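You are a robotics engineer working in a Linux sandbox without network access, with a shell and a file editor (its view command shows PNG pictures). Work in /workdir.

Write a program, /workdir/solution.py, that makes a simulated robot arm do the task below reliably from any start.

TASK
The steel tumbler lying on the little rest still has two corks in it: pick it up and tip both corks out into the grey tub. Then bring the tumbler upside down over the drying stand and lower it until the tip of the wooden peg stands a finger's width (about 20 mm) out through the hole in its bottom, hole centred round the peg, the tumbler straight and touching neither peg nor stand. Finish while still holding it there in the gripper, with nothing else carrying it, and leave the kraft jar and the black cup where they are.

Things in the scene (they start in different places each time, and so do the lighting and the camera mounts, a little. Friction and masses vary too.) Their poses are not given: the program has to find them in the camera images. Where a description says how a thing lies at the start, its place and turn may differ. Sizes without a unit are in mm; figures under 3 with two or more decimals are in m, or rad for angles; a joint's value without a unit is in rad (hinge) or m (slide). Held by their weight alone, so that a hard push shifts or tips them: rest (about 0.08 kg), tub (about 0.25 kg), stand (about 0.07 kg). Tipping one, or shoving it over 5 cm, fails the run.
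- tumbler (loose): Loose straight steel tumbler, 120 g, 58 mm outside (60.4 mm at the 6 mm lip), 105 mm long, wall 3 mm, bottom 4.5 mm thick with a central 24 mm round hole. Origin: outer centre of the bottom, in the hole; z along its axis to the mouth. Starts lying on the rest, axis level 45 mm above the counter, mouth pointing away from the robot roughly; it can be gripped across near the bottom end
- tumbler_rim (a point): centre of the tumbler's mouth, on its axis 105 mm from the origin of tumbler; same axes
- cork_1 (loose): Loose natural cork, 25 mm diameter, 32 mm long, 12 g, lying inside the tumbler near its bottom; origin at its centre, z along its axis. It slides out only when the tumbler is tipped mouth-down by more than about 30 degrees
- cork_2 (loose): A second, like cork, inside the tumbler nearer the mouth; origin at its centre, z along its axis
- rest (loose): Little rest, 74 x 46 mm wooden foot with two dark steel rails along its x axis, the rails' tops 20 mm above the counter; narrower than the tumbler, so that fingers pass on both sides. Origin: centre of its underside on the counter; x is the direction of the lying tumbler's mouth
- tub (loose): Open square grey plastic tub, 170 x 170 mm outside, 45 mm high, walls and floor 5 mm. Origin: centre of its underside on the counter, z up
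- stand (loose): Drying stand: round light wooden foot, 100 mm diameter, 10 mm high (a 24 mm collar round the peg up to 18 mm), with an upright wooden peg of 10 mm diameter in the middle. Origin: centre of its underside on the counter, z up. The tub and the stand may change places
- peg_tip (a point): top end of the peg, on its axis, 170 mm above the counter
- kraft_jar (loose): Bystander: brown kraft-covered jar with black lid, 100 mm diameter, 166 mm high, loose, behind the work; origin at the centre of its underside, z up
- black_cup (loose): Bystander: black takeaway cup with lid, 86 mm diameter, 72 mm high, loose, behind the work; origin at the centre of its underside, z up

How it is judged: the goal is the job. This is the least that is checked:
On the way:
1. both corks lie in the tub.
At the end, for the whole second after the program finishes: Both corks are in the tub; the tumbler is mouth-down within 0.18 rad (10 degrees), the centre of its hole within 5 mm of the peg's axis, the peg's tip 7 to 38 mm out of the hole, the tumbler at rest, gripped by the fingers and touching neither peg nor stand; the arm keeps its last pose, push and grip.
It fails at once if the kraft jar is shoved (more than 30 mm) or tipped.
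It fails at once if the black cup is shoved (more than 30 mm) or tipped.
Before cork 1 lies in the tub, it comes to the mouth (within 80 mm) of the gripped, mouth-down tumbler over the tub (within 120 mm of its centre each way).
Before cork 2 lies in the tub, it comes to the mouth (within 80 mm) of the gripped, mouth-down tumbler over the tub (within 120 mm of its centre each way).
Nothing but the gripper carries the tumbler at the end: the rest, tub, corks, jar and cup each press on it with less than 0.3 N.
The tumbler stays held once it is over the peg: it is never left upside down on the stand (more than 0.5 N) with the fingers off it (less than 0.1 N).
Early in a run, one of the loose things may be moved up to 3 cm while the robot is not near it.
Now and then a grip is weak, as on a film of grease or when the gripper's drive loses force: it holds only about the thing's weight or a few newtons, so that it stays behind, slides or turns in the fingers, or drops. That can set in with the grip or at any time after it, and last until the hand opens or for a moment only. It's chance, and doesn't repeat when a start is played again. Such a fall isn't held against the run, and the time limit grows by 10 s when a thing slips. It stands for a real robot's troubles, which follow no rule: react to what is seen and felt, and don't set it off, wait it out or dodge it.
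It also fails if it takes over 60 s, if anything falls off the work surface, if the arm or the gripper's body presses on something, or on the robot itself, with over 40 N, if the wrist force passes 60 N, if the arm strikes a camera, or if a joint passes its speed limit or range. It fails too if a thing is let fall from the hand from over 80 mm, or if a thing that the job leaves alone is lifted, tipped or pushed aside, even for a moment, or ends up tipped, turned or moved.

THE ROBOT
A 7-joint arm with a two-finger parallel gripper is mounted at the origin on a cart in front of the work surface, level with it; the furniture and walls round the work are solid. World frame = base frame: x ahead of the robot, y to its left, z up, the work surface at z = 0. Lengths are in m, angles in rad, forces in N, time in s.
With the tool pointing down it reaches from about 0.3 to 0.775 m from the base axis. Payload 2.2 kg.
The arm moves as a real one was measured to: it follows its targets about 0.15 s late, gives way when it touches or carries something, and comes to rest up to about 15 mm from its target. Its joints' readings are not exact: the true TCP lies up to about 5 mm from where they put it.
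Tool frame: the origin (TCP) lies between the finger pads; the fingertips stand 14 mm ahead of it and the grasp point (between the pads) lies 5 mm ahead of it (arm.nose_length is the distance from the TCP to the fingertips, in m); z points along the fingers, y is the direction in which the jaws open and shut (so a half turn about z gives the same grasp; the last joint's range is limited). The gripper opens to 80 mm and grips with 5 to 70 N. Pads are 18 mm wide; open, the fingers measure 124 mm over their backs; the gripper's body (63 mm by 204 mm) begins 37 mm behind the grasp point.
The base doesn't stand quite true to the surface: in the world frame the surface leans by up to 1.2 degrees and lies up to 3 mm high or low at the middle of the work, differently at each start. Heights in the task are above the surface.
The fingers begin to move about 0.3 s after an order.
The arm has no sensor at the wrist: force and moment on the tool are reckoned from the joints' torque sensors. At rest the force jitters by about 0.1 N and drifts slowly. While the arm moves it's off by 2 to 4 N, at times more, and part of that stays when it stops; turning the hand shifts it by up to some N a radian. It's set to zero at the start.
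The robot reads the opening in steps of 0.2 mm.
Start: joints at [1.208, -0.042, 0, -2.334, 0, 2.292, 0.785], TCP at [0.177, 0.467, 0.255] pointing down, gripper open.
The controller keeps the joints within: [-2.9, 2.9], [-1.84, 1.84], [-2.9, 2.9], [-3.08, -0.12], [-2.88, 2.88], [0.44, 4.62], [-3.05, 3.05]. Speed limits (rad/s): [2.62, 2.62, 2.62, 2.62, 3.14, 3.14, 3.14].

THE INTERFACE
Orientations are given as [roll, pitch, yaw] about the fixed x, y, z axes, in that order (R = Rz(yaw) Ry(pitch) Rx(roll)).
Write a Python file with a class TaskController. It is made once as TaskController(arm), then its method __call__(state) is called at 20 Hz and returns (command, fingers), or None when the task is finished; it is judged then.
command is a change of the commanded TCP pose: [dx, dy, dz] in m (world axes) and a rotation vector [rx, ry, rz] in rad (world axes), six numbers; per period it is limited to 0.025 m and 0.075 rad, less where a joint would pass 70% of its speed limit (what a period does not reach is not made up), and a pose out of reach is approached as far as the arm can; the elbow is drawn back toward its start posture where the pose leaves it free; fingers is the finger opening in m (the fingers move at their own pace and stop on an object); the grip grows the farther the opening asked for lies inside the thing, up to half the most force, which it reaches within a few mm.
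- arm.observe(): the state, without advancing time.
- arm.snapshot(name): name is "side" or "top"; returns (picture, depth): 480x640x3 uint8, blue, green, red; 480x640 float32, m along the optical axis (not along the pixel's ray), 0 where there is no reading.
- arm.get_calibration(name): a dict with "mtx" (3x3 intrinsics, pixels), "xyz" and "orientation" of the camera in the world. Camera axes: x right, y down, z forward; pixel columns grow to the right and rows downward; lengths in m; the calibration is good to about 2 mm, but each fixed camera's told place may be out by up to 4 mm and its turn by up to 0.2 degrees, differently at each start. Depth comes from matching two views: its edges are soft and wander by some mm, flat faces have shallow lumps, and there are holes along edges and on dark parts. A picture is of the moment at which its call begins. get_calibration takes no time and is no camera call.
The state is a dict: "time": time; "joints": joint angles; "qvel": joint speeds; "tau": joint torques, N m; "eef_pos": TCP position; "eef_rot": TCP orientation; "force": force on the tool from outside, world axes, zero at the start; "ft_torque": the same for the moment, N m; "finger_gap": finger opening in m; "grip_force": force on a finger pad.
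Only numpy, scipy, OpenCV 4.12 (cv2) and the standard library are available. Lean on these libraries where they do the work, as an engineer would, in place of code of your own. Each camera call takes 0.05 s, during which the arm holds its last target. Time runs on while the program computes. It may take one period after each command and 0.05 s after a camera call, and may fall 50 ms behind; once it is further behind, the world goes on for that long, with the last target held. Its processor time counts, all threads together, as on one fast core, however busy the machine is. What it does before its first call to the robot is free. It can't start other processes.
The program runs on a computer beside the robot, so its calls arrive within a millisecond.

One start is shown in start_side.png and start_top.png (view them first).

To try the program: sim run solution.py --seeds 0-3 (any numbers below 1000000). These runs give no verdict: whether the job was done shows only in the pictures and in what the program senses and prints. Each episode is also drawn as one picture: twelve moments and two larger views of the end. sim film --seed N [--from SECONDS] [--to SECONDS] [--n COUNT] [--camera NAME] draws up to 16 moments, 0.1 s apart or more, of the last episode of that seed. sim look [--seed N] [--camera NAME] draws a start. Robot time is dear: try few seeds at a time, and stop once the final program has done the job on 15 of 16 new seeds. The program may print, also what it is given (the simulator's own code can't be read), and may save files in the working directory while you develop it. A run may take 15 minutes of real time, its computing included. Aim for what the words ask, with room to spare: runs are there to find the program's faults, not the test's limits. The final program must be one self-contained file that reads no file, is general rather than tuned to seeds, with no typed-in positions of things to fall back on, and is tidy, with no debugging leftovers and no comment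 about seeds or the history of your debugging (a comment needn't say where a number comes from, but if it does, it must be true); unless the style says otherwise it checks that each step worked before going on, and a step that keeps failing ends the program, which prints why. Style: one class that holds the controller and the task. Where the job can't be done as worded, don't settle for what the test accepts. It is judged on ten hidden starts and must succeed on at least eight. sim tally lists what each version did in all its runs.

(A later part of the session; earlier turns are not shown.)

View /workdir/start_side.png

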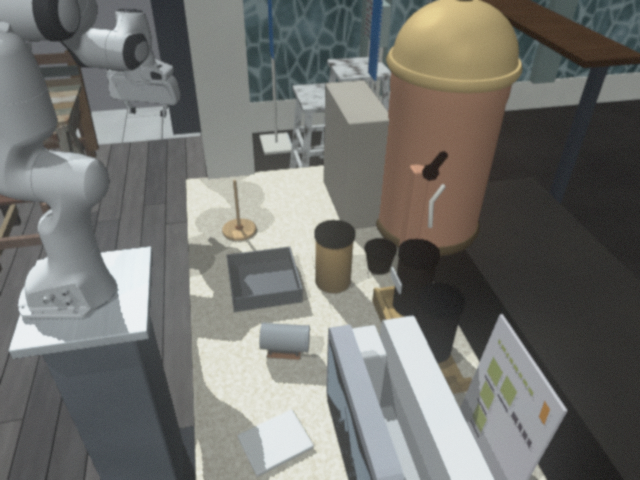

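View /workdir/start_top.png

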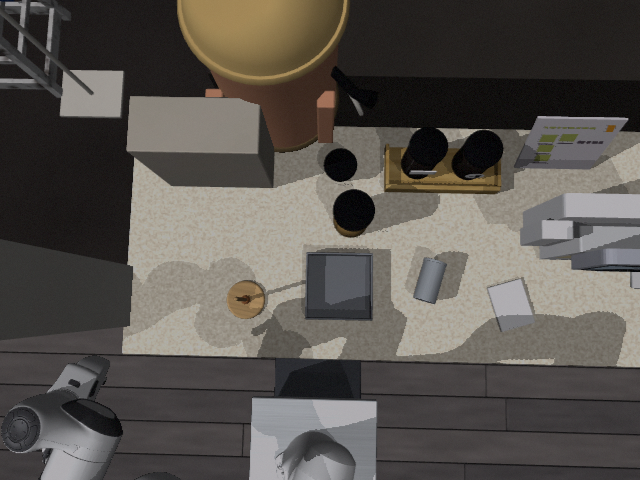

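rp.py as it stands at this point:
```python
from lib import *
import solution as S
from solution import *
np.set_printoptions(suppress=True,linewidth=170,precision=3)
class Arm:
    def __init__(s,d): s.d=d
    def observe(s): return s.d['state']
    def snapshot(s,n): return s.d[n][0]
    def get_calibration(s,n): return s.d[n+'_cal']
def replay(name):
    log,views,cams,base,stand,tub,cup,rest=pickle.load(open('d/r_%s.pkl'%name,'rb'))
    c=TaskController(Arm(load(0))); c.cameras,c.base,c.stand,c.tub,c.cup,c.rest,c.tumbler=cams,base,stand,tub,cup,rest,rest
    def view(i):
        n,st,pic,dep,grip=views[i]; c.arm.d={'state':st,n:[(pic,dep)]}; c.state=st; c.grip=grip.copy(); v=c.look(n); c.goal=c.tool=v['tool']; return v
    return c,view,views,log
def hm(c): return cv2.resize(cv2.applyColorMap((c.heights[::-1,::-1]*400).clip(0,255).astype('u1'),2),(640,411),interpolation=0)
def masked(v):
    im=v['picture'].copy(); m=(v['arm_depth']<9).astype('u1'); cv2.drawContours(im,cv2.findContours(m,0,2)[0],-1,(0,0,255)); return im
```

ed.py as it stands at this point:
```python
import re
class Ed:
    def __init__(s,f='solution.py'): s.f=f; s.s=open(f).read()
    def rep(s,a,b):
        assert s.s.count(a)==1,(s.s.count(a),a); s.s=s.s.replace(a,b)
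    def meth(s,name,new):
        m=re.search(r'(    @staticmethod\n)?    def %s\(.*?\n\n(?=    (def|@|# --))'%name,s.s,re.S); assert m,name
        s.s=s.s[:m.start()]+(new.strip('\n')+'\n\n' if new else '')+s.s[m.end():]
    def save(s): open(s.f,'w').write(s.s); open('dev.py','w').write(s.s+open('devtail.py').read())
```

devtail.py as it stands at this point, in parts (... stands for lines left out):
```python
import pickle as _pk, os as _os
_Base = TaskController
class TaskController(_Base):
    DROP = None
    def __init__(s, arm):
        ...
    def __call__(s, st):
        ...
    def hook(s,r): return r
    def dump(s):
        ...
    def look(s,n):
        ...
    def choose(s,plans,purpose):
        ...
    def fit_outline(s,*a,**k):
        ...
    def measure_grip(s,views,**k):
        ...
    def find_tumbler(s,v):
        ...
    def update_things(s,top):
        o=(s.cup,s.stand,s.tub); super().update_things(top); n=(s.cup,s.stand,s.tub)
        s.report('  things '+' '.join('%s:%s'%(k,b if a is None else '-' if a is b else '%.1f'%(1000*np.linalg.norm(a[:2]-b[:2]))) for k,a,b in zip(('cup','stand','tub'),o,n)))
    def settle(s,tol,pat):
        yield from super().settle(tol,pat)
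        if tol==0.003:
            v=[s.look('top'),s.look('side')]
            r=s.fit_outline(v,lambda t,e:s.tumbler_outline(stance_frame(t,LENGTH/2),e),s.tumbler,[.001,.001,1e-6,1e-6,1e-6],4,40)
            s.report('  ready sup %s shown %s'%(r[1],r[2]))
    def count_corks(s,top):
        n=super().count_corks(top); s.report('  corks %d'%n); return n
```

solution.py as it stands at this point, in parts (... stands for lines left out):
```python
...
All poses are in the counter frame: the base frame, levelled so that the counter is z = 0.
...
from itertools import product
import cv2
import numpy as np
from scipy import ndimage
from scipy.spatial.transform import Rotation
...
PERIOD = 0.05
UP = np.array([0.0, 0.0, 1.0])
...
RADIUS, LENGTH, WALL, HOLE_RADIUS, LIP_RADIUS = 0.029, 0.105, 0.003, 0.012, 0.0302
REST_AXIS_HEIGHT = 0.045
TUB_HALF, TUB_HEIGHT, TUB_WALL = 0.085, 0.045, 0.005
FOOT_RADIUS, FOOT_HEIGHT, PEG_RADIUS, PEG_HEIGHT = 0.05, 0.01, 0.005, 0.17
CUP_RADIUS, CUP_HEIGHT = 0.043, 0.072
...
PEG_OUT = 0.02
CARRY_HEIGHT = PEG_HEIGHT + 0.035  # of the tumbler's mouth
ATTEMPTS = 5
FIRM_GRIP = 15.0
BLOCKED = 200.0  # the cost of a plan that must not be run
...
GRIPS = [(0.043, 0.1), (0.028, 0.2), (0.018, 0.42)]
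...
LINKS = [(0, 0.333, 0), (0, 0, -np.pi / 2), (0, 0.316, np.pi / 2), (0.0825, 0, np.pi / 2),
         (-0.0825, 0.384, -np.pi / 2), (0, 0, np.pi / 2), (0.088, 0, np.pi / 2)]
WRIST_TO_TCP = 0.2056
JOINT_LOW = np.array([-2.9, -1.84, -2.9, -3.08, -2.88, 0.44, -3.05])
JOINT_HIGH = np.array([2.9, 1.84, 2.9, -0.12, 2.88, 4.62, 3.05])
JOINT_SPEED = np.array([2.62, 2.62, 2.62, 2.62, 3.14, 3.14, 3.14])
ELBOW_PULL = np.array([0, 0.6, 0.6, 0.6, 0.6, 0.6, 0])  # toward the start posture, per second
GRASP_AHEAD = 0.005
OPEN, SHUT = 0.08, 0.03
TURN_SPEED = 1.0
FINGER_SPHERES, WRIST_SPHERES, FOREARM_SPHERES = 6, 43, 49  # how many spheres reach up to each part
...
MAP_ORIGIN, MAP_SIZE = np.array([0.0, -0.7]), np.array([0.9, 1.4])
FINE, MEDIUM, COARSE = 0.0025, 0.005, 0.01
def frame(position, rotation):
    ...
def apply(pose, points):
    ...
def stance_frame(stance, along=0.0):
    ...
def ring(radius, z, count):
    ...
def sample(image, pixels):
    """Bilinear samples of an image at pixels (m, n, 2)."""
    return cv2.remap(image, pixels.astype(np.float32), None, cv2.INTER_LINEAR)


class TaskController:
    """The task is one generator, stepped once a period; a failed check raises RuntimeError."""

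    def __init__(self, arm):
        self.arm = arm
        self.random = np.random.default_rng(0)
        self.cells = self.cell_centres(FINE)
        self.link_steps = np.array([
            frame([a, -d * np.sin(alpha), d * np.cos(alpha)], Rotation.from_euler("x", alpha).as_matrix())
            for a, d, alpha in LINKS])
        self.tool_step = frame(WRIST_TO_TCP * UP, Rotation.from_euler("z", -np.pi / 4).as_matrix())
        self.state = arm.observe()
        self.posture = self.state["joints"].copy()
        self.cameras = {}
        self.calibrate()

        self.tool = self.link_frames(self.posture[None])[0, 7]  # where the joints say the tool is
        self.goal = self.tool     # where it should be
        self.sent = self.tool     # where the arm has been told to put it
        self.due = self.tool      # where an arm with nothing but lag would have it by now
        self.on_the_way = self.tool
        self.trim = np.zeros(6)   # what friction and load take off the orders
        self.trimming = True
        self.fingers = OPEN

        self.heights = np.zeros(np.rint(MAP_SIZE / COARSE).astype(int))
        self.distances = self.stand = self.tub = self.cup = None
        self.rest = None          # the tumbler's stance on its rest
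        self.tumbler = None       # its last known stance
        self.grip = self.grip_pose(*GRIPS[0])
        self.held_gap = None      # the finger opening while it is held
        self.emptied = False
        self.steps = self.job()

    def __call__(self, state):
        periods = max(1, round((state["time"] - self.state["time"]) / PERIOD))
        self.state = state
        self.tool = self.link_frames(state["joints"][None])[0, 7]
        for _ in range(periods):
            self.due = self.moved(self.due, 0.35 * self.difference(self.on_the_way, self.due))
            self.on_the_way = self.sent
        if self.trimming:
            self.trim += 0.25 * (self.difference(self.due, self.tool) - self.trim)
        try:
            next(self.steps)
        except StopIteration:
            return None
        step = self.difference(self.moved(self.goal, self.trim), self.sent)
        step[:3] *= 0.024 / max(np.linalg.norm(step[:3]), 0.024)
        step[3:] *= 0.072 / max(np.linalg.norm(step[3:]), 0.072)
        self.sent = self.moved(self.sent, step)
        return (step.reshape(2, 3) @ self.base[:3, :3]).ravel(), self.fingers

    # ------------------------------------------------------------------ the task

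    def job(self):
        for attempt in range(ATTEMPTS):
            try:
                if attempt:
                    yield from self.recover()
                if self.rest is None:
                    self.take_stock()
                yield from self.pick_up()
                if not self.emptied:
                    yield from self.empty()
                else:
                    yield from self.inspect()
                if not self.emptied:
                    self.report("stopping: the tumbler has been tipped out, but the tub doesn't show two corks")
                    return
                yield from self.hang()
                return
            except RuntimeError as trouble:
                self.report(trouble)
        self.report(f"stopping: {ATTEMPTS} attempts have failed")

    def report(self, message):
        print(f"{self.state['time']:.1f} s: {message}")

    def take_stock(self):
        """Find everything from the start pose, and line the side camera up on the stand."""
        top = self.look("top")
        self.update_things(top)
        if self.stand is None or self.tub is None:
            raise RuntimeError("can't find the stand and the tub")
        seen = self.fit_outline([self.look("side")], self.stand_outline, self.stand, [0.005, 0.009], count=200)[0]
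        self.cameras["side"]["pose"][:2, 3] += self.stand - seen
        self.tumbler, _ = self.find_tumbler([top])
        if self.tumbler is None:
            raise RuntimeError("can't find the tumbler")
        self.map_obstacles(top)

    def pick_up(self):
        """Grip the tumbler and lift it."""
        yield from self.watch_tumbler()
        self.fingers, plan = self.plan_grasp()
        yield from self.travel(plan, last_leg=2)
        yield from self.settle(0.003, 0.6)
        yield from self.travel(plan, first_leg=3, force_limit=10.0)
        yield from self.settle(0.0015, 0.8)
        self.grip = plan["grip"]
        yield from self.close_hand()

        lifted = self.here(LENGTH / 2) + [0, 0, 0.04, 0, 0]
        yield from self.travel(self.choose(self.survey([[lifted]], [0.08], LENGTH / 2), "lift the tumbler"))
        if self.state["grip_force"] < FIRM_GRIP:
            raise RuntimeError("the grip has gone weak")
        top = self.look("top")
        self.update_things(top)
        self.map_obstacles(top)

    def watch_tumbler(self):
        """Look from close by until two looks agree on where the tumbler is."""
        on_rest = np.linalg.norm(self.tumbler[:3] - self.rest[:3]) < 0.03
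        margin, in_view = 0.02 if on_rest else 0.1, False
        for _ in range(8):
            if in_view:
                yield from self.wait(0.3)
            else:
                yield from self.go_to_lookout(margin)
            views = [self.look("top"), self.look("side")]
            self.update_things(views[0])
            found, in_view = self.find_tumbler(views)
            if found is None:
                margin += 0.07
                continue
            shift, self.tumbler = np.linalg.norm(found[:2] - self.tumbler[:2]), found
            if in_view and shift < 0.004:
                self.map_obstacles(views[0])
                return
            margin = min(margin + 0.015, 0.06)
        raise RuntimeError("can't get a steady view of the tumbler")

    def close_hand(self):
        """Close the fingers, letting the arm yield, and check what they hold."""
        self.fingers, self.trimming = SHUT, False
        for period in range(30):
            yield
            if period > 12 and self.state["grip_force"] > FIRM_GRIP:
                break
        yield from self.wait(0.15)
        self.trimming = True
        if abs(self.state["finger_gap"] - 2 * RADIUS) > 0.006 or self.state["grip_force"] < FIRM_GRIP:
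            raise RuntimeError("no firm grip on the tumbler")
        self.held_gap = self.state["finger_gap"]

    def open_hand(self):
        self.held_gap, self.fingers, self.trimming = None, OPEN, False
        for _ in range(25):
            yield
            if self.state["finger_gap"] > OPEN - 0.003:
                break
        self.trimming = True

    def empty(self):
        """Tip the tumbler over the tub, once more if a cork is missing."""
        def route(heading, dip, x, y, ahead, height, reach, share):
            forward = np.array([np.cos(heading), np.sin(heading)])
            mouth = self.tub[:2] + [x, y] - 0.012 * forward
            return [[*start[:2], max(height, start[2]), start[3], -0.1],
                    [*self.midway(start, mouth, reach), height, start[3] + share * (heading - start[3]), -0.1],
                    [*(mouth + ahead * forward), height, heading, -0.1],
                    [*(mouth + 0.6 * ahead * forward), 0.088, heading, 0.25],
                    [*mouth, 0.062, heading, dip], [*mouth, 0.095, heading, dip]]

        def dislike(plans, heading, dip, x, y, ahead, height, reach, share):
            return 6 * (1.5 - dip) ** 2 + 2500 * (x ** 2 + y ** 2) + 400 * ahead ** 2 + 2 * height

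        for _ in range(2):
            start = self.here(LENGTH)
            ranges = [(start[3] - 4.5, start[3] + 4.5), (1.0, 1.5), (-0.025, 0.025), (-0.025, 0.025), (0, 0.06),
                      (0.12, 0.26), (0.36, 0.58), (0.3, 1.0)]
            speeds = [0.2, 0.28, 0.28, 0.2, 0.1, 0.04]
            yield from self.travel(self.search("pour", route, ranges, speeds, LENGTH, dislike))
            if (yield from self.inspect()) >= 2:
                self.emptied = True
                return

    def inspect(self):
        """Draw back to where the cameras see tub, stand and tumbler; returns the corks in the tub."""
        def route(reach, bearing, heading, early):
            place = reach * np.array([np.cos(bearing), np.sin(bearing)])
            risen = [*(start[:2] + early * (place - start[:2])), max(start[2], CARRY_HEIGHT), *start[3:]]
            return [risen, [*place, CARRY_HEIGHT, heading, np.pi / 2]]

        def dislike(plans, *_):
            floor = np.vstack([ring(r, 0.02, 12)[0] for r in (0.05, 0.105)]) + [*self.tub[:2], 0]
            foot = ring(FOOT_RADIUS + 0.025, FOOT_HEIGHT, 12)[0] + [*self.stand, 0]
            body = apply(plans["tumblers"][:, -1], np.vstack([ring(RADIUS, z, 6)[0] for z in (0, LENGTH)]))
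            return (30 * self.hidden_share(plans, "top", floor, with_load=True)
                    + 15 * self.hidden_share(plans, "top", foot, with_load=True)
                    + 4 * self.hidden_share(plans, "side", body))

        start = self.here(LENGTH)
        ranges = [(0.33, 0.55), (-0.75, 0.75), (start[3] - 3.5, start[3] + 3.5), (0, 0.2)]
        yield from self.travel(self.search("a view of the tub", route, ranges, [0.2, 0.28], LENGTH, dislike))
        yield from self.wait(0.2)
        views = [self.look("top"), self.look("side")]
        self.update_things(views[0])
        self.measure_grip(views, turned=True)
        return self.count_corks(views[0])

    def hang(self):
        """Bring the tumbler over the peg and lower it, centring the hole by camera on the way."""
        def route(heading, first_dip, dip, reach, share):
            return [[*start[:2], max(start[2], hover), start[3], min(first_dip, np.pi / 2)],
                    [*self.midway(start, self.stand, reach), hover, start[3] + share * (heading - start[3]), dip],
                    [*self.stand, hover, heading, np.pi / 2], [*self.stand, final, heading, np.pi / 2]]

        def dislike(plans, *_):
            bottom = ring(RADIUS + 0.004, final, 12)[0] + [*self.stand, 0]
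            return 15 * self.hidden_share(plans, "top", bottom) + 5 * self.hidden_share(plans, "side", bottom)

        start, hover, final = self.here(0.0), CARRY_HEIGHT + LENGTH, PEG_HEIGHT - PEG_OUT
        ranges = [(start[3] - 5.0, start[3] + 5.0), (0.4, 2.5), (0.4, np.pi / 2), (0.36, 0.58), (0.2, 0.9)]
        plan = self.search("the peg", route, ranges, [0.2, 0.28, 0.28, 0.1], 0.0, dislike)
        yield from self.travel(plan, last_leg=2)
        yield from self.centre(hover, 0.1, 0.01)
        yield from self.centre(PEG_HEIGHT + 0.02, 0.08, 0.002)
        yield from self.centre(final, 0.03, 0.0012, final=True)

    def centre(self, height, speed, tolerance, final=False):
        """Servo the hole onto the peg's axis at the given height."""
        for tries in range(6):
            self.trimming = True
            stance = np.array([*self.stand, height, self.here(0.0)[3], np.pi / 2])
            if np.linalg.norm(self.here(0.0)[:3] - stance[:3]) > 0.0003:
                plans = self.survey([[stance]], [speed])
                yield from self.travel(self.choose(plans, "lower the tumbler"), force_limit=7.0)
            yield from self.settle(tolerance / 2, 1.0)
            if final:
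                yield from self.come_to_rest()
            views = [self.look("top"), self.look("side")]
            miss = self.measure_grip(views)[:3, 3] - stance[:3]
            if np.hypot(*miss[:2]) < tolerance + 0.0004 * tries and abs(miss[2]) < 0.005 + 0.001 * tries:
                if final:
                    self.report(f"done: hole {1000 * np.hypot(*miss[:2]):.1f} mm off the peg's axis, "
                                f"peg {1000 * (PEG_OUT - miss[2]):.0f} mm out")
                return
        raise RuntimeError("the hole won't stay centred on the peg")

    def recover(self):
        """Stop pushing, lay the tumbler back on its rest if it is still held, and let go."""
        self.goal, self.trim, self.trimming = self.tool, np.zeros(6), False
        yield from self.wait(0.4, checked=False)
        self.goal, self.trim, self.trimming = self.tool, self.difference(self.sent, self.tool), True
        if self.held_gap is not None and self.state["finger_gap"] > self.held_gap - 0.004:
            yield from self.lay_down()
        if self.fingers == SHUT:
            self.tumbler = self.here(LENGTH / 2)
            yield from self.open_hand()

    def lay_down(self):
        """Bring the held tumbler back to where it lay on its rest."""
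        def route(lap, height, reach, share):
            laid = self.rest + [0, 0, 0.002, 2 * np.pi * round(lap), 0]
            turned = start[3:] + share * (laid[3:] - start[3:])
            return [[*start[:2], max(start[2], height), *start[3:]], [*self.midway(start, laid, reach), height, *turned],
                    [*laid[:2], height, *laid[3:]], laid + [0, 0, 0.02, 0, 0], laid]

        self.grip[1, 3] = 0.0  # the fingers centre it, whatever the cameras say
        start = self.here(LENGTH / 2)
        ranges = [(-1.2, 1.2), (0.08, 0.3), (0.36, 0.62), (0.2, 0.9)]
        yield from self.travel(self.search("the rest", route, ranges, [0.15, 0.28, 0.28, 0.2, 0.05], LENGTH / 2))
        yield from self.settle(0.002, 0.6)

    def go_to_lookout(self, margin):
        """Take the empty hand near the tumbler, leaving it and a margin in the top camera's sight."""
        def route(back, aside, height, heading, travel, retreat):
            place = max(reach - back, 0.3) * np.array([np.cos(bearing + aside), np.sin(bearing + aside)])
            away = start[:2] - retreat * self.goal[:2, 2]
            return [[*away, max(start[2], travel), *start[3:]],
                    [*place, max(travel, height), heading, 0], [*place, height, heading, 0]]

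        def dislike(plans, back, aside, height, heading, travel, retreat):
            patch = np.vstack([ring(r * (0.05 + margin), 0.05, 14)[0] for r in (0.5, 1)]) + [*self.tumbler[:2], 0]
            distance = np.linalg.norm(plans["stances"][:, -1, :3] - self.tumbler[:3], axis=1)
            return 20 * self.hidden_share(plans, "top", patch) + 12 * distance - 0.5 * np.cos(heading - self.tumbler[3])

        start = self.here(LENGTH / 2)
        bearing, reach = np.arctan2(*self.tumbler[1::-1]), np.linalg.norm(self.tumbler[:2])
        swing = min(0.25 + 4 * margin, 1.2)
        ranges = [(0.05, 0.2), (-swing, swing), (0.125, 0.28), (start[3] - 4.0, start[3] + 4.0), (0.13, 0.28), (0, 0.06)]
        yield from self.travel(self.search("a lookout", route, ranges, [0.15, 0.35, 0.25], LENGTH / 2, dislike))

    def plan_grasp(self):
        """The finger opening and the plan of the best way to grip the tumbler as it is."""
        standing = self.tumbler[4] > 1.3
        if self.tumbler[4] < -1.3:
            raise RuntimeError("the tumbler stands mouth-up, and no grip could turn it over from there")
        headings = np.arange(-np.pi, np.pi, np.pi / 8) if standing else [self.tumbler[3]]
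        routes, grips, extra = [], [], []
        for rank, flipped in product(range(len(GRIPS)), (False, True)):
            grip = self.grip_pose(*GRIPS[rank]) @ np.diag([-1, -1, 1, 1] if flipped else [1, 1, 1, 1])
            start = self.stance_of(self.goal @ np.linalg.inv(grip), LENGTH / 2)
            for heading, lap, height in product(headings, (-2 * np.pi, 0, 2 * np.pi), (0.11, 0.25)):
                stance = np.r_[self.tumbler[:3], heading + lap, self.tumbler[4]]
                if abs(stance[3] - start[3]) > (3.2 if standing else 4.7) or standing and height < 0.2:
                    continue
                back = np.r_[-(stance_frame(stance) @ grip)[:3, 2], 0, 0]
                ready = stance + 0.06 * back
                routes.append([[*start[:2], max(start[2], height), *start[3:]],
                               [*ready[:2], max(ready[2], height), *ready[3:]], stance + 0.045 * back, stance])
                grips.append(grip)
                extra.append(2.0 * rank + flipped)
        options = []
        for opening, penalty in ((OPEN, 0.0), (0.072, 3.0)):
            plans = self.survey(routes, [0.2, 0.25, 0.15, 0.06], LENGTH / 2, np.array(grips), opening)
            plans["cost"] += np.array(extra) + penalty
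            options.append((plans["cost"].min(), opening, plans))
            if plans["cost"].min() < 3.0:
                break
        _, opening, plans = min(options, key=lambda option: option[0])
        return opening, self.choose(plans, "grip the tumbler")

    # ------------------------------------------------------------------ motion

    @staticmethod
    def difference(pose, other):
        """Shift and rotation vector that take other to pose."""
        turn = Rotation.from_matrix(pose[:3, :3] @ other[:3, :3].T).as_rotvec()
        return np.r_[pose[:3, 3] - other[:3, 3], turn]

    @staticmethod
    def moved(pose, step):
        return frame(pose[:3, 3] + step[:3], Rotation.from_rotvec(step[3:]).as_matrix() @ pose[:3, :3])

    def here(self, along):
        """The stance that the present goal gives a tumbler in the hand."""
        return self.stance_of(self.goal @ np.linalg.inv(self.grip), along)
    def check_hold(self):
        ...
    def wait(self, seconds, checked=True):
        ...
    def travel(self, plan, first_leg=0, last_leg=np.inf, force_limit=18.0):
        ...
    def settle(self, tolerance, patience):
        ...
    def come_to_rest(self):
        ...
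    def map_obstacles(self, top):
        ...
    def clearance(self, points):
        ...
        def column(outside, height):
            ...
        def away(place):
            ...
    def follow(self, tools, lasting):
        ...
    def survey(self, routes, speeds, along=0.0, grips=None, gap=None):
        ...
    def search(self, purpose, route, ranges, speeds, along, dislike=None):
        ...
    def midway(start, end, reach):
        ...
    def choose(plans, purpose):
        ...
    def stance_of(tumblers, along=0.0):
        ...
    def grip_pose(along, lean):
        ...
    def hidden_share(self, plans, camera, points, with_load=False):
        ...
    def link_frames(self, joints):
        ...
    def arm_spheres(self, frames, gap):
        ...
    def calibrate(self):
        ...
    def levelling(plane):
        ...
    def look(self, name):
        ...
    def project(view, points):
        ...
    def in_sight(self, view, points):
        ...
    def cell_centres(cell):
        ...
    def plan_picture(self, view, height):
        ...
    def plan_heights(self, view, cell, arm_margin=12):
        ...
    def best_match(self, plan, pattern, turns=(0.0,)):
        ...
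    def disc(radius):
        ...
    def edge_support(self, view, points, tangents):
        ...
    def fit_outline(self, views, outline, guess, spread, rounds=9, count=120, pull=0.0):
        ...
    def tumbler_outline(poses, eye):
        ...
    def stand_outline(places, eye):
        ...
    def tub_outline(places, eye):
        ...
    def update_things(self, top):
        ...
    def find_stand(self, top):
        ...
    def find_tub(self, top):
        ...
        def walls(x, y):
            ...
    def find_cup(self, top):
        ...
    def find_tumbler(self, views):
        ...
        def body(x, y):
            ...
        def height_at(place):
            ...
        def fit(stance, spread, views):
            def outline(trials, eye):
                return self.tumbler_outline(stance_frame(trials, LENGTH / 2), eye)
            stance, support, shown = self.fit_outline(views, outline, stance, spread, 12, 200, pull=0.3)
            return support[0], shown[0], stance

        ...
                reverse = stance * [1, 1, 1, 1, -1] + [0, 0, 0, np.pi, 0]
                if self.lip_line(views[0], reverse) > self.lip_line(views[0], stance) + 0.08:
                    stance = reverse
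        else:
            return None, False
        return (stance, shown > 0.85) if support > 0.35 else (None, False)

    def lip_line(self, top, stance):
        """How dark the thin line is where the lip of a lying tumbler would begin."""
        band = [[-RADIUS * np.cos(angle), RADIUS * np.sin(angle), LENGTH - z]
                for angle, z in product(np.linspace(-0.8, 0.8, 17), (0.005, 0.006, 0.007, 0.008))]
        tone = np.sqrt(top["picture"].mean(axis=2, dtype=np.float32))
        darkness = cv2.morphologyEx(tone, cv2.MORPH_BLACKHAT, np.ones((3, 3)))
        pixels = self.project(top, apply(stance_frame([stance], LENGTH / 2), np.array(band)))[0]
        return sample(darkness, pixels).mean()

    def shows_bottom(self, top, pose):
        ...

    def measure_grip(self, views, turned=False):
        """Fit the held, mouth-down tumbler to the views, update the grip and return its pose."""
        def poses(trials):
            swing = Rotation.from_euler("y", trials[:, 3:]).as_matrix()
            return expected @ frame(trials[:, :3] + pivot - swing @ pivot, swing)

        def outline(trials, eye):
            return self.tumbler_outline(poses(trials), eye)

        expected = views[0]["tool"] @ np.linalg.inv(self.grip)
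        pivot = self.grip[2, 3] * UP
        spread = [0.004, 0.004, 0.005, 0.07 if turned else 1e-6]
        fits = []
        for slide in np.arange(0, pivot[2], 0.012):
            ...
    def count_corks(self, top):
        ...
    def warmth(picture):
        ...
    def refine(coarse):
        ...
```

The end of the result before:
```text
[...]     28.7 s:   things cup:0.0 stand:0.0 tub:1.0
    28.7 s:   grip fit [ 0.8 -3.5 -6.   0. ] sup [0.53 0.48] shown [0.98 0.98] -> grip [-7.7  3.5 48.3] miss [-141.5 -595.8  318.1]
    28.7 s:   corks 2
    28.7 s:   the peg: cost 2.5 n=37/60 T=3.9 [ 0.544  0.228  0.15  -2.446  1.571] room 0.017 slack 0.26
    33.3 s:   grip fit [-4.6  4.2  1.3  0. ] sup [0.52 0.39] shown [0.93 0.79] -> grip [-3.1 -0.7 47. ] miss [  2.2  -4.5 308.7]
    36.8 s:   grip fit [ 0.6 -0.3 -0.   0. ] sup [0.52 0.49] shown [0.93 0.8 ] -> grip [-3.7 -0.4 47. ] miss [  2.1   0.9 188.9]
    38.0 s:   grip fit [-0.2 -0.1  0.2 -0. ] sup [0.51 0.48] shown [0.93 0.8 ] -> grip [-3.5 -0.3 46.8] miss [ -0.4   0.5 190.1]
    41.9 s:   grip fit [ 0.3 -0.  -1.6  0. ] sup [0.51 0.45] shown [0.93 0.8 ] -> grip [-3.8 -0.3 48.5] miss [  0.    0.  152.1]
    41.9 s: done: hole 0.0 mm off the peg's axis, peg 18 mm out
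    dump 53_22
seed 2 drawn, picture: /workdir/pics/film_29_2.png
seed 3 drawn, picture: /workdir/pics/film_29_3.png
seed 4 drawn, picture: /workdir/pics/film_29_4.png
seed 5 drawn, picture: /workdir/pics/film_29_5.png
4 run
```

```bash
cd /workdir; cat > v5.py <<'E'
# close-ups: inspection views and last views of runs, with the fitted outline
import sys
from rp import *
def tile(c,v,T,r=36,k=4,mark=True):
    im=cv2.resize(v['picture'],None,fx=k,fy=k,interpolation=cv2.INTER_CUBIC)
    if mark:
        for q in c.project(v,c.tumbler_outline(T[None],v['pose'][:3,3])[0][0])[0][::2]: cv2.circle(im,tuple(np.rint((q+.5)*k-.5).astype(int)),1,(0,0,255),-1)
    return cv2.getRectSubPix(im,(2*r*k,2*r*k),tuple(np.rint(c.project(v,T[:3,3]+.03*T[:3,2])[0]*k)))
rows=[]
for name in sys.argv[1:]:
    c,view,views,log=replay(name)
    idx=[i for i,v in enumerate(views) if v[0]=='side' and abs(v[1]['finger_gap']-.06)<.004]
    row=[]
    for n,i in enumerate((idx[0],idx[-1])):
        g=views[min(i+1,len(views)-1)][4]
        for j in (i-1,i):
            v=view(j); T=v['tool']@np.linalg.inv(g); row.append(tile(c,v,T,mark=n==0))
    v=view(idx[0]-1); q=c.project(v,np.r_[c.tub[:2],.02])[0]; row.append(cv2.resize(cv2.getRectSubPix(v['picture'],(96,96),tuple(np.rint(q))),(288,288),interpolation=cv2.INTER_CUBIC))
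    rows.append(np.hstack(row))
    print(name,'last gap/force',log[-1][0]['finger_gap'],log[-1][0]['grip_force'])
cv2.imwrite('a.png',np.vstack(rows))
E
python3 v5.py 49_26 53_36 56_21 53_22; python3 - <<'E'
from rp import *
c,view,views,log=replay('53_22')
for s,g,t,due,tr in log:
    if 7.5<s['time']<9.6: print(round(s['time'],2),s['finger_gap'],round(s['grip_force'],1),s['force'].round(1))
c,view,views,log=replay('56_21')
for s,g,t,due,tr in log[::4]:
    if 8<s['time']<23: print(round(s['time'],2),s['finger_gap'],round(s['grip_force'],1),s['force'].round(1),(c.difference(due,t)*1000-tr*1000).round(0)[:3])
E
```

View /workdir/a.png

View /workdir/pics/film_29_4.png

```text
49_26 last gap/force 0.060352 34.99925782671198
53_36 last gap/force 0.060352 34.99760739505291
56_21 last gap/force 0.060516 34.988060519099236
53_22 last gap/force 0.060516 34.996255952864885
7.54 0.080032 0.0 [ 2.  -0.6  0.7]
7.59 0.080032 0.0 [ 2.  -1.7  0.1]
7.64 0.080032 0.0 [ 2.4 -1.1 -0.4]
7.69 0.080032 0.0 [ 1.6 -2.1  0.2]
7.74 0.080032 0.0 [ 1.5 -1.7  0.2]
7.79 0.080032 0.0 [ 1.4 -1.7  0.6]
7.84 0.080032 0.0 [ 1.7 -1.9  0.1]
7.89 0.080032 0.0 [ 1.4 -1.7  0.3]
7.94 0.080032 0.0 [ 1.4 -1.7  0.4]
7.99 0.080032 0.0 [ 1.5 -1.6  0.2]
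8.04 0.080032 0.0 [ 1.5 -1.6  0.4]
8.09 0.080032 0.0 [ 1.7 -1.5  0.4]
8.14 0.080032 0.0 [ 1.4 -1.4  0.2]
8.19 0.080032 0.0 [ 1.4 -1.5  0.5]
8.24 0.080032 0.0 [ 1.3 -1.5  0.3]
8.29 0.080032 0.0 [ 1.4 -1.4  0.2]
8.34 0.080032 0.0 [ 1.4 -1.4  0.5]
8.39 0.080032 0.0 [ 1.8 -1.5  0.4]
8.44 0.080032 0.0 [ 1.7 -1.4  0.3]
8.49 0.080032 0.0 [ 1.8 -1.3  0.2]
8.54 0.080032 0.0 [ 1.7 -1.1  0.5]
8.59 0.080032 0.0 [ 1.7 -1.2  0.6]
8.64 0.080032 0.0 [ 1.9 -1.3  0.4]
8.69 0.080032 0.0 [ 1.9 -1.4  0.5]
8.74 0.080032 0.0 [ 1.8 -1.3  0.4]
8.79 0.080032 0.0 [ 1.7 -1.5  0.6]
8.84 0.080032 0.0 [ 1.7 -1.4  0.6]
8.89 0.080032 0.0 [ 1.8 -1.6  0.7]
8.94 0.0779 0.0 [ 1.6 -1.5  0.5]
8.99 0.0738 0.0 [ 1.7 -1.6  0.7]
9.04 0.069208 0.0 [ 1.7 -1.5  0.4]
9.09 0.064288 0.3 [ 1.9 -1.6  0.6]
9.14 0.060516 35.0 [ 2.3 -0.9  0.7]
9.19 0.060516 35.0 [ 2.3 -0.9  1.1]
9.24 0.060516 35.0 [ 2.2 -0.9  1.3]
9.29 0.060516 35.0 [ 2.2 -1.   1.2]
9.34 0.061008 11.5 [ 2.  -1.1  1.4]
9.39 0.061172000000000004 6.9 [ 2.1 -1.   1.6]
9.44 0.061336 6.5 [ 2.1 -0.9  1.5]
9.49 0.061336 6.5 [ 2.1 -1.   1.7]
9.54 0.061336 6.5 [ 2.1 -1.1  1.5]
9.59 0.061336 6.5 [ 2.2 -0.8  1.7]
8.04 0.080032 0.0 [ 1.6  4.5 -0.4] [-1.  1. -0.]
8.24 0.080032 0.0 [ 1.9  4.8 -0.4] [-1.  0. -0.]
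8.44 0.080032 0.0 [ 1.6  5.1 -0.1] [-1.  0. -0.]
8.64 0.080032 0.0 [ 1.9  3.9 -0.3] [-1.  1. -0.]
8.84 0.069208 0.0 [ 1.7  3.6 -0.5] [-1.  1. -0.]
9.04 0.060516 35.0 [1.2 3.2 0.7] [-1.  1. -0.]
9.24 0.060516 35.0 [1.4 3.4 1.9] [-1.  1. -0.]
9.44 0.060516 35.0 [1.  3.2 2.6] [-0.  0.  0.]
9.64 0.060516 35.0 [1.7 2.7 0.3] [-1.  0.  2.]
9.84 0.060516 35.0 [ 1.   3.5 -2.6] [-2.  1.  4.]
10.04 0.060516 35.0 [ 0.5  3.7 -2.8] [-5.  2. -0.]
10.24 0.060516 35.0 [ 1.1  2.7 -2.2] [-1.  0. -3.]
12.12 0.060516 35.0 [ 0.8  3.5 -0.9] [ 3. -1. -0.]
12.32 0.060516 35.0 [ 1.1  3.4 -0.7] [ 2. -1.  1.]
12.53 0.060516 35.0 [ 0.8  3.5 -3.6] [ 0. -0.  4.]
12.72 0.060516 35.0 [ 2.4  2.7 -2.8] [-5.  3.  1.]
12.93 0.060516 35.0 [0.7 2.1 0.4] [-2.  2. -6.]
13.12 0.060516 35.0 [ 0.4  2.6 -0.6] [ 4. -1. -2.]
13.32 0.060516 35.0 [ 0.2  2.5 -1.3] [ 4. -2.  1.]
13.53 0.060516 35.0 [-0.7  0.9 -1.9] [ 2. -1. -0.]
13.72 0.060516 35.0 [ 1.7  0.4 -1.3] [ 0. -0. -1.]
13.93 0.060516 35.0 [ 2.  -0.  -1.9] [-0. -1.  0.]
14.12 0.060516 35.0 [ 0.9 -0.3 -3.1] [-0. -0.  0.]
14.32 0.060516 35.0 [ 0.8 -1.5 -1.1] [-0. -0. -0.]
14.53 0.060516 35.0 [ 1.8 -1.  -0.5] [-0. -1. -0.]
14.72 0.060516 35.0 [ 2.4 -1.6 -2.3] [-0. -0.  0.]
14.93 0.060516 35.0 [ 3.6 -2.7 -1.3] [-0.  0.  0.]
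15.12 0.060516 35.0 [ 4.  -2.3 -2.2] [ 0.  1. -0.]
15.32 0.060516 35.0 [ 3.5 -2.3 -1.9] [ 1. -0. -0.]
15.53 0.060516 35.0 [ 4.1 -0.9 -1.7] [ 1. -2. -0.]
15.72 0.060516 35.0 [ 5.4  0.  -2. ] [ 0. -0.  0.]
15.93 0.060516 35.0 [ 5.  -2.  -1.9] [0. 1. 0.]
16.12 0.060516 35.0 [ 4.3  0.7 -1.7] [ 1. -1. -1.]
16.32 0.060516 35.0 [ 2.7  1.1 -0. ] [ 4. -2. -2.]
16.52 0.060516 35.0 [ 5.9  1.8 -1.2] [-4.  3.  2.]
16.73 0.060516 35.0 [ 5.  -0.3 -2.1] [-5.  4.  9.]
16.93 0.060516 35.0 [ 4.1  1.  -2.3] [-1. -4.  5.]
17.12 0.060516 35.0 [ 3.   0.9 -0.6] [-0. -1. -6.]
17.32 0.060516 35.0 [4.4 1.  0.2] [ 2.  4. -4.]
17.52 0.060516 35.0 [ 3.3  1.5 -0.6] [ 4.  3. -1.]
17.73 0.060516 35.0 [ 3.3  0.6 -0.7] [2. 0. 1.]
17.93 0.060516 35.0 [ 3.   0.3 -0.5] [-3.  0.  1.]
18.12 0.060516 35.0 [ 4.3  0.6 -0.2] [-1. -2.  2.]
18.32 0.060516 35.0 [ 2.8  0.2 -1.5] [ 0. -2.  1.]
18.52 0.060516 35.0 [ 2.5 -0.2 -1.7] [-3. -2. -0.]
18.73 0.060516 35.0 [ 2.3  1.4 -0.9] [-2.  0. -2.]
18.93 0.060516 35.0 [2.  0.5 0.3] [ 1.  0. -2.]
19.12 0.060516 35.0 [ 2.4  0.5 -1.2] [ 0.  0. -1.]
19.58 0.060516 35.0 [ 2.6  1.1 -0.1] [1. 1. 0.]
19.78 0.060516 35.0 [ 1.7  1.4 -0.6] [0. 0. 1.]
19.98 0.060516 35.0 [ 3.2  0.5 -3.3] [-3. -2.  3.]
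20.18 0.060516 35.0 [ 2.2  0.7 -1.7] [-4. -4.  0.]
20.38 0.060516 35.0 [3.  2.4 0.3] [-1. -2. -3.]
20.58 0.060516 35.0 [3.  0.3 0.5] [ 0.  0. -3.]
20.78 0.060516 35.0 [2.3 0.3 0.1] [4. 1. 2.]
20.98 0.060516 35.0 [ 2.3  2.4 -0.2] [ 3.  2. -1.]
21.18 0.060516 35.0 [1.6 0.3 0.5] [ 1.  4. -1.]
21.38 0.060516 35.0 [ 0.9  1.6 -0.8] [ 1.  2. -0.]
21.58 0.060516 35.0 [0.8 2.8 0.8] [-1. -1.  1.]
```

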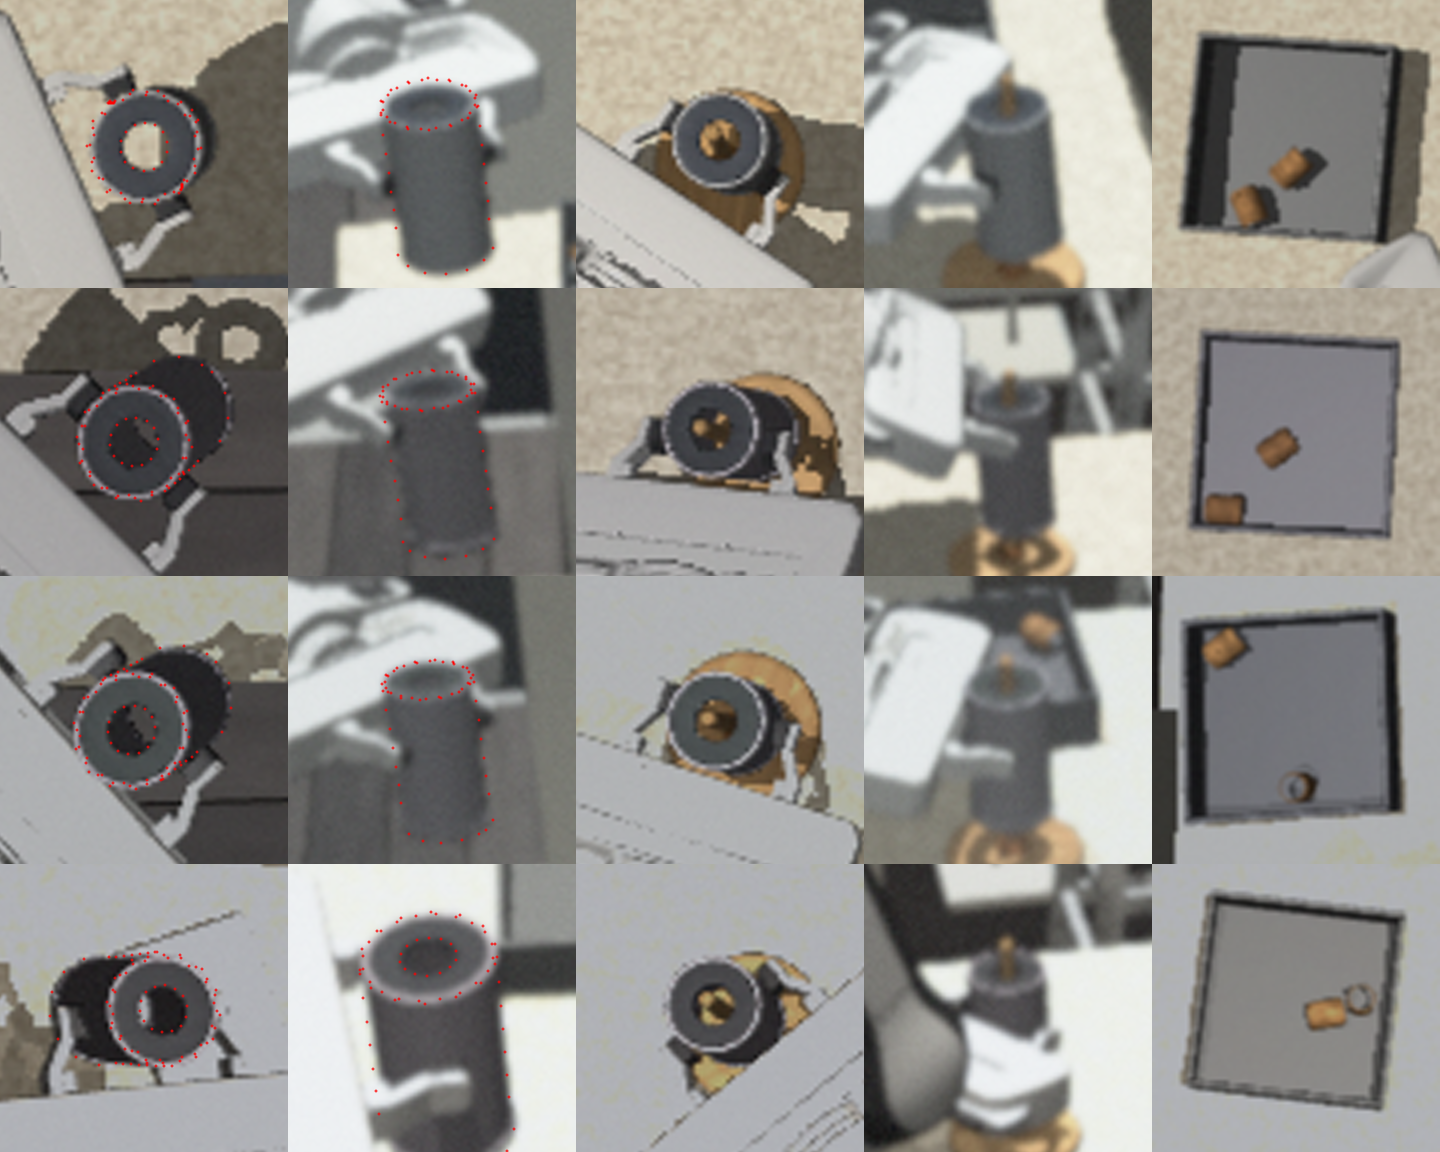

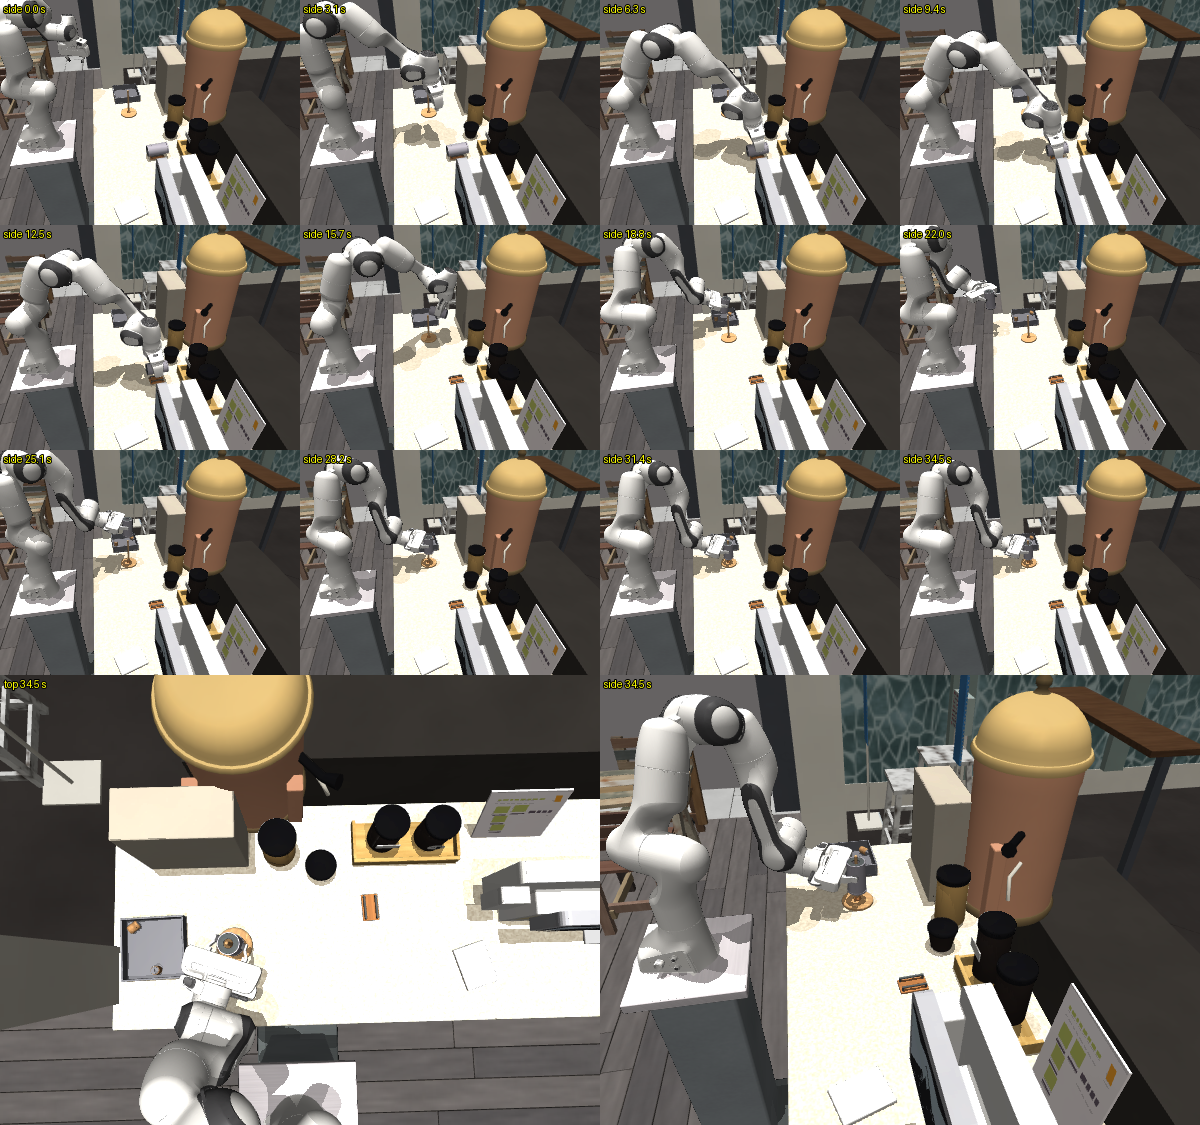

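```bash
cd /workdir; python3 - <<'E'
from ed import *
e=Ed()
e.rep('''        yield from self.settle(0.003, 0.6)
''','''        yield from self.settle(0.003, 0.6)
        self.check_unmoved(self.look("top"))
''')
e.rep('''    def lip_line(''','''    def check_unmoved(self, top):
        """Check on what still shows of the tumbler under the hand that it hasn't been moved."""
        stayed, moved = (self.fit_outline([top], self.loose_outline, self.tumbler, [reach, reach, 1e-6, 1e-6, 1e-6])
                         for reach in (0.001, 0.015))
        shifted = np.linalg.norm(moved[0] - self.tumbler) > 0.008
        if shifted and min(stayed[2][0], moved[2][0]) > 0.12 and moved[1][0] > stayed[1][0] + 0.15:
            raise RuntimeError("the tumbler has been moved")

    def lip_line(''')
e.rep('''            def outline(trials, eye):
                return self.tumbler_outline(stance_frame(trials, LENGTH / 2), eye)
            stance, support, shown = self.fit_outline(views, outline, stance''','''            stance, support, shown = self.fit_outline(views, self.loose_outline, stance''')
e.rep('''    @staticmethod
    def stand_outline''','''    def loose_outline(self, stances, eye):
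        return self.tumbler_outline(stance_frame(stances, LENGTH / 2), eye)

    @staticmethod
    def stand_outline''')
e.save()
d=Ed('devtail.py')
a=d.s.index("    def settle(");b=d.s.index("    def count_corks")
d.s=d.s[:a]+'''    def hang(s):
        yield from super().hang()
        v=[s.look('top'),s.look('side')]; T=v[0]['tool']@np.linalg.inv(s.grip)
        r=s.fit_outline(v,lambda t,e:s.tumbler_outline(T@frame(t[:,:3],Rotation.from_euler('y',t[:,3:]).as_matrix()),e),[0]*4,[.002,.002,.002,.06],12,200)
        st=s.fit_outline(v[:1],s.stand_outline,s.stand,[.002,.002])
        s.report('  END pitch %.1f deg (side shown %.2f) model tilt %.1f deg; stand refit %s %s %s'%(np.degrees(r[0][3]),r[2][1],np.degrees(np.arccos(-T[2,2])),((st[0]-s.stand)*1000).round(1),st[1].round(2),st[2].round(2)))
'''+d.s[b:]
open('devtail.py','w').write(d.s); Ed().save()
E
cat > t8.py <<'E'
from rp import *
for name in ('49_26','53_36','56_21','53_22'):
    c,view,views,log=replay(name); v=view(4); out=[]
    for d in ((0,0),(.02,0),(-.02,0),(0,.02),(0,-.02),(.02,.02)):
        c.tumbler=c.rest+[*d,0,0,0]
        try: c.check_unmoved(v); out.append('ok')
        except RuntimeError: out.append('moved')
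    print(name,out)
E
python3 t8.py; sim run dev.py --seeds 4,6,7,8 | grep -v "lookout\|lift the\|things cup:[0-9-]"
```

```text
49_26 ['ok', 'moved', 'ok', 'moved', 'moved', 'moved']
53_36 ['ok', 'moved', 'moved', 'moved', 'moved', 'moved']
56_21 ['ok', 'moved', 'ok', 'moved', 'moved', 'moved']
53_22 ['ok', 'moved', 'ok', 'ok', 'ok', 'moved']
seed 4: ran (34.23 s, 4.68 s of it while the program computed)
  peaks (forces smoothed over 0.04 s; joint_speed as a share of its limit): {'wrist_N': 2.88, 'joint_speed': 0.42}
  printed:
    0.1 s:   things cup:[ 0.676 -0.079] stand:[0.469 0.166] tub:[0.473 0.366 0.026]
    0.1 s:   tumbler (array([ 0.567, -0.218,  0.045,  0.062,  0.   ]), np.True_) sup [0.615] shown [1.]
    4.2 s:   tumbler (array([ 0.566, -0.219,  0.045,  0.066,  0.   ]), np.True_) sup [0.605] shown [1.]
    4.2 s:   grip the tumbler: cost 0.4 n=11/18 T=1.4 [ 0.566 -0.219  0.045  0.066  0.   ] room 0.037 slack 0.57
    10.3 s:   pour: cost 8.5 n=38/108 T=5.1 [0.45  0.356 0.095 0.131 1.   ] room 0.017 slack 0.40
    17.8 s:   a view of the tub: cost 3.0 n=63/108 T=2.4 [ 0.283 -0.176  0.205  0.793  1.571] room 0.020 slack 0.35
    21.4 s:   grip fit [-5.1  8.1 12.  -0. ] sup [0.66 0.42] shown [0.93 0.98] -> grip [-1.9 -8.1 30.3] miss [-192.1 -331.8  299.4]
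    21.4 s:   corks 2
    21.4 s:   the peg: cost 1.8 n=47/60 T=3.0 [0.469 0.166 0.15  1.861 1.571] room 0.012 slack 0.50
    25.2 s:   grip fit [-6.8 -3.4  2.5 -0. ] sup [0.59 0.3 ] shown [0.97 0.98] -> grip [ 4.9 -4.7 27.8] miss [  2.3   7.8 307.7]
    28.5 s:   grip fit [ 0.3  1.  -0.8  0. ] sup [0.6  0.28] shown [0.97 0.96] -> grip [ 4.6 -5.8 28.6] miss [ -1.1  -0.5 190.1]
    32.4 s:   grip fit [0.2 0.4 0.2 0. ] sup [0.6 0.3] shown [0.97 0.97] -> grip [ 4.4 -6.2 28.4] miss [ -0.7  -0.3 149.6]
    32.4 s: done: hole 0.8 mm off the peg's axis, peg 20 mm out
    32.4 s:   END pitch -1.0 deg (side shown 0.97) model tilt 0.6 deg; stand refit [-0.3 -1.7] [0.58] [0.67]
    dump 56_21
seed 6: ran (36.97 s, 4.37 s of it while the program computed)
  peaks (forces smoothed over 0.04 s; joint_speed as a share of its limit): {'wrist_N': 3.07, 'joint_speed': 0.48}
  printed:
    0.1 s:   things cup:[ 0.736 -0.104] stand:[0.49  0.285] tub:[ 0.485 -0.014 -0.012]
    0.1 s:   tumbler (array([ 0.596, -0.189,  0.045, -0.261,  0.   ]), np.True_) sup [0.602] shown [1.]
    3.7 s:   tumbler (array([ 0.596, -0.189,  0.045, -0.255,  0.   ]), np.True_) sup [0.609] shown [1.]
    3.7 s:   grip the tumbler: cost 0.4 n=12/18 T=1.4 [ 0.596 -0.189  0.045 -0.255  0.   ] room 0.032 slack 0.59
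    9.7 s:   pour: cost 1.9 n=50/60 T=3.6 [ 0.476 -0.006  0.095 -0.63   1.426] room 0.038 slack 0.41
    14.7 s:   a view of the tub: cost 1.5 n=41/60 T=3.1 [ 0.356 -0.284  0.205 -3.174  1.571] room 0.058 slack 0.25
    18.9 s:   grip fit [ 3.4  1.2 -4.4  0. ] sup [0.47 0.38] shown [0.97 0.97] -> grip [-10.4  -1.2  46.7] miss [-134.3 -568.7  317.7]
    18.9 s:   corks 2
    18.9 s:   the peg: cost 2.4 n=38/60 T=4.4 [0.49  0.285 0.15  3.959 1.571] room 0.019 slack 0.22
    23.9 s:   grip fit [-2.3 -1.2  5.8 -0. ] sup [0.49 0.27] shown [0.93 0.79] -> grip [-8.1 -0.  40.9] miss [ -1.6  -1.4 303.6]
    25.1 s:   grip fit [-1.2  0.6 -5.   0. ] sup [0.5  0.33] shown [0.93 0.79] -> grip [-6.9 -0.6 45.9] miss [  1.   -0.4 314. ]
    28.7 s:   grip fit [ 1.1 -0.   3.3  0. ] sup [0.48 0.43] shown [0.93 0.79] -> grip [-8.  -0.6 42.7] miss [  2.1   1.1 185.8]
    30.6 s:   grip fit [ 0.4 -0.   0.8 -0. ] sup [0.49 0.38] shown [0.93 0.78] -> grip [-8.4 -0.6 41.9] miss [ -0.8  -0.1 190.1]
    35.1 s:   grip fit [-0.3 -0.  -1.  -0. ] sup [0.47 0.55] shown [0.93 0.73] -> grip [-8.1 -0.6 42.9] miss [ -0.5  -0.3 151. ]
    35.1 s: done: hole 0.6 mm off the peg's axis, peg 19 mm out
    35.1 s:   END pitch -0.7 deg (side shown 0.71) model tilt 0.0 deg; stand refit [1.1 3.3] [0.51] [0.43]
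    dump 59_18
seed 7: ran (35.26 s, 4.51 s of it while the program computed)
  peaks (forces smoothed over 0.04 s; joint_speed as a share of its limit): {'wrist_N': 2.48, 'joint_speed': 0.57}
  printed:
    0.1 s:   things cup:[ 0.596 -0.231] stand:[0.515 0.312] tub:[ 0.646 -0.053  0.15 ]
    0.1 s:   tumbler (array([ 0.442, -0.276,  0.045, -0.077,  0.   ]), np.True_) sup [0.588] shown [1.]
    4.0 s:   tumbler (array([ 0.442, -0.276,  0.045, -0.077,  0.   ]), np.True_) sup [0.59] shown [1.]
    4.0 s:   grip the tumbler: cost 0.4 n=10/18 T=1.4 [ 0.442 -0.276  0.045 -0.077  0.   ] room 0.037 slack 0.34
    10.6 s:   pour: cost 3.6 n=49/108 T=4.3 [ 0.644 -0.052  0.095 -1.738  1.242] room 0.026 slack 0.54
    16.6 s:   a view of the tub: cost 0.6 n=49/60 T=2.0 [ 0.368 -0.343  0.205 -3.036  1.571] room 0.035 slack 0.51
    19.6 s:   grip fit [-1.7 -0.5 -3.9  0. ] sup [0.56 0.43] shown [0.97 0.97] -> grip [-5.3  0.5 46.2] miss [-169.5 -658.8  317.2]
    19.6 s:   corks 2
    19.6 s:   the peg: cost 3.8 n=37/108 T=4.2 [ 0.538  0.32   0.15  -2.313  1.571] room 0.020 slack 0.23
    24.9 s:   grip fit [-3.4 -1.3  2.9  0. ] sup [0.53 0.45] shown [0.92 0.53] -> grip [-1.9  1.9 43.3] miss [ -1.3  -1.3 306.7]
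    28.4 s:   grip fit [ 1.2  0.7 -0.4 -0. ] sup [0.51 0.45] shown [0.92 0.49] -> grip [-3.1  1.2 43.6] miss [  3.    1.6 188.9]
    29.5 s:   grip fit [-0.4  0.2 -0.5 -0. ] sup [0.52 0.39] shown [0.92 0.49] -> grip [-2.7  1.  44.1] miss [ -0.5  -0.4 190.4]
    33.4 s:   grip fit [0.6 0.1 0.2 0. ] sup [0.51 0.3 ] shown [0.92 0.51] -> grip [-3.4  0.9 43.9] miss [  0.6   0.2 150.5]
    33.4 s: done: hole 0.7 mm off the peg's axis, peg 20 mm out
    33.4 s:   END pitch -6.1 deg (side shown 0.50) model tilt 0.5 deg; stand refit [1.8 4.9] [0.53] [0.41]
    dump 44_27
seed 8: ran (35.92 s, 4.07 s of it while the program computed)
  peaks (forces smoothed over 0.04 s; joint_speed as a share of its limit): {'wrist_N': 2.9, 'joint_speed': 0.47}
  printed:
    0.1 s:   things cup:[ 0.581 -0.201] stand:[0.442 0.124] tub:[0.57  0.339 0.036]
    0.1 s:   tumbler (array([ 0.531, -0.108,  0.045,  0.303, -0.   ]), np.True_) sup [0.623] shown [1.]
    3.7 s:   tumbler (array([ 0.531, -0.108,  0.045,  0.299,  0.   ]), np.True_) sup [0.625] shown [1.]
    3.7 s:   grip the tumbler: cost 6.6 n=10/18 T=1.3 [ 0.531 -0.108  0.045  0.299  0.   ] room 0.008 slack 0.51
    10.2 s:   pour: cost 6.9 n=35/108 T=6.1 [0.584 0.328 0.095 2.794 1.316] room 0.019 slack 0.37
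    18.2 s:   a view of the tub: cost 2.0 n=44/60 T=2.2 [ 0.446 -0.144  0.205  2.168  1.571] room 0.023 slack 0.36
    21.5 s:   grip fit [-4.6  2.7  7.   0. ] sup [0.54 0.44] shown [0.97 0.97] -> grip [-2.3 -2.7 35.3] miss [  -3.  -260.4  310.1]
    21.5 s:   corks 2
    21.5 s:   the peg: cost 1.6 n=53/60 T=2.7 [0.442 0.123 0.15  2.544 1.571] room 0.017 slack 0.36
    24.9 s:   grip fit [ 0.4 -0.2 -0.6  0. ] sup [0.61 0.4 ] shown [0.97 0.97] -> grip [-2.8 -2.5 35.9] miss [ -1.2  -0.6 312.9]
    28.4 s:   grip fit [-0.3  1.3 -2.3  0. ] sup [0.63 0.38] shown [0.97 0.98] -> grip [-2.5 -3.8 38.2] miss [ -1.1  -1.2 192. ]
    34.1 s:   grip fit [-0.3  0.1 -1.6  0. ] sup [0.61 0.33] shown [0.96 0.97] -> grip [-2.2 -3.9 39.8] miss [ -0.3   0.1 151.4]
    34.1 s: done: hole 0.3 mm off the peg's axis, peg 19 mm out
    34.1 s:   END pitch -0.4 deg (side shown 0.97) model tilt 0.1 deg; stand refit [2.3 1.3] [0.5] [0.68]
    dump 53_10
seed 4 drawn, picture: /workdir/pics/film_33_4.png
seed 6 drawn, picture: /workdir/pics/film_33_6.png
seed 7 drawn, picture: /workdir/pics/film_33_7.png
seed 8 drawn, picture: /workdir/pics/film_33_8.png
4 run
```

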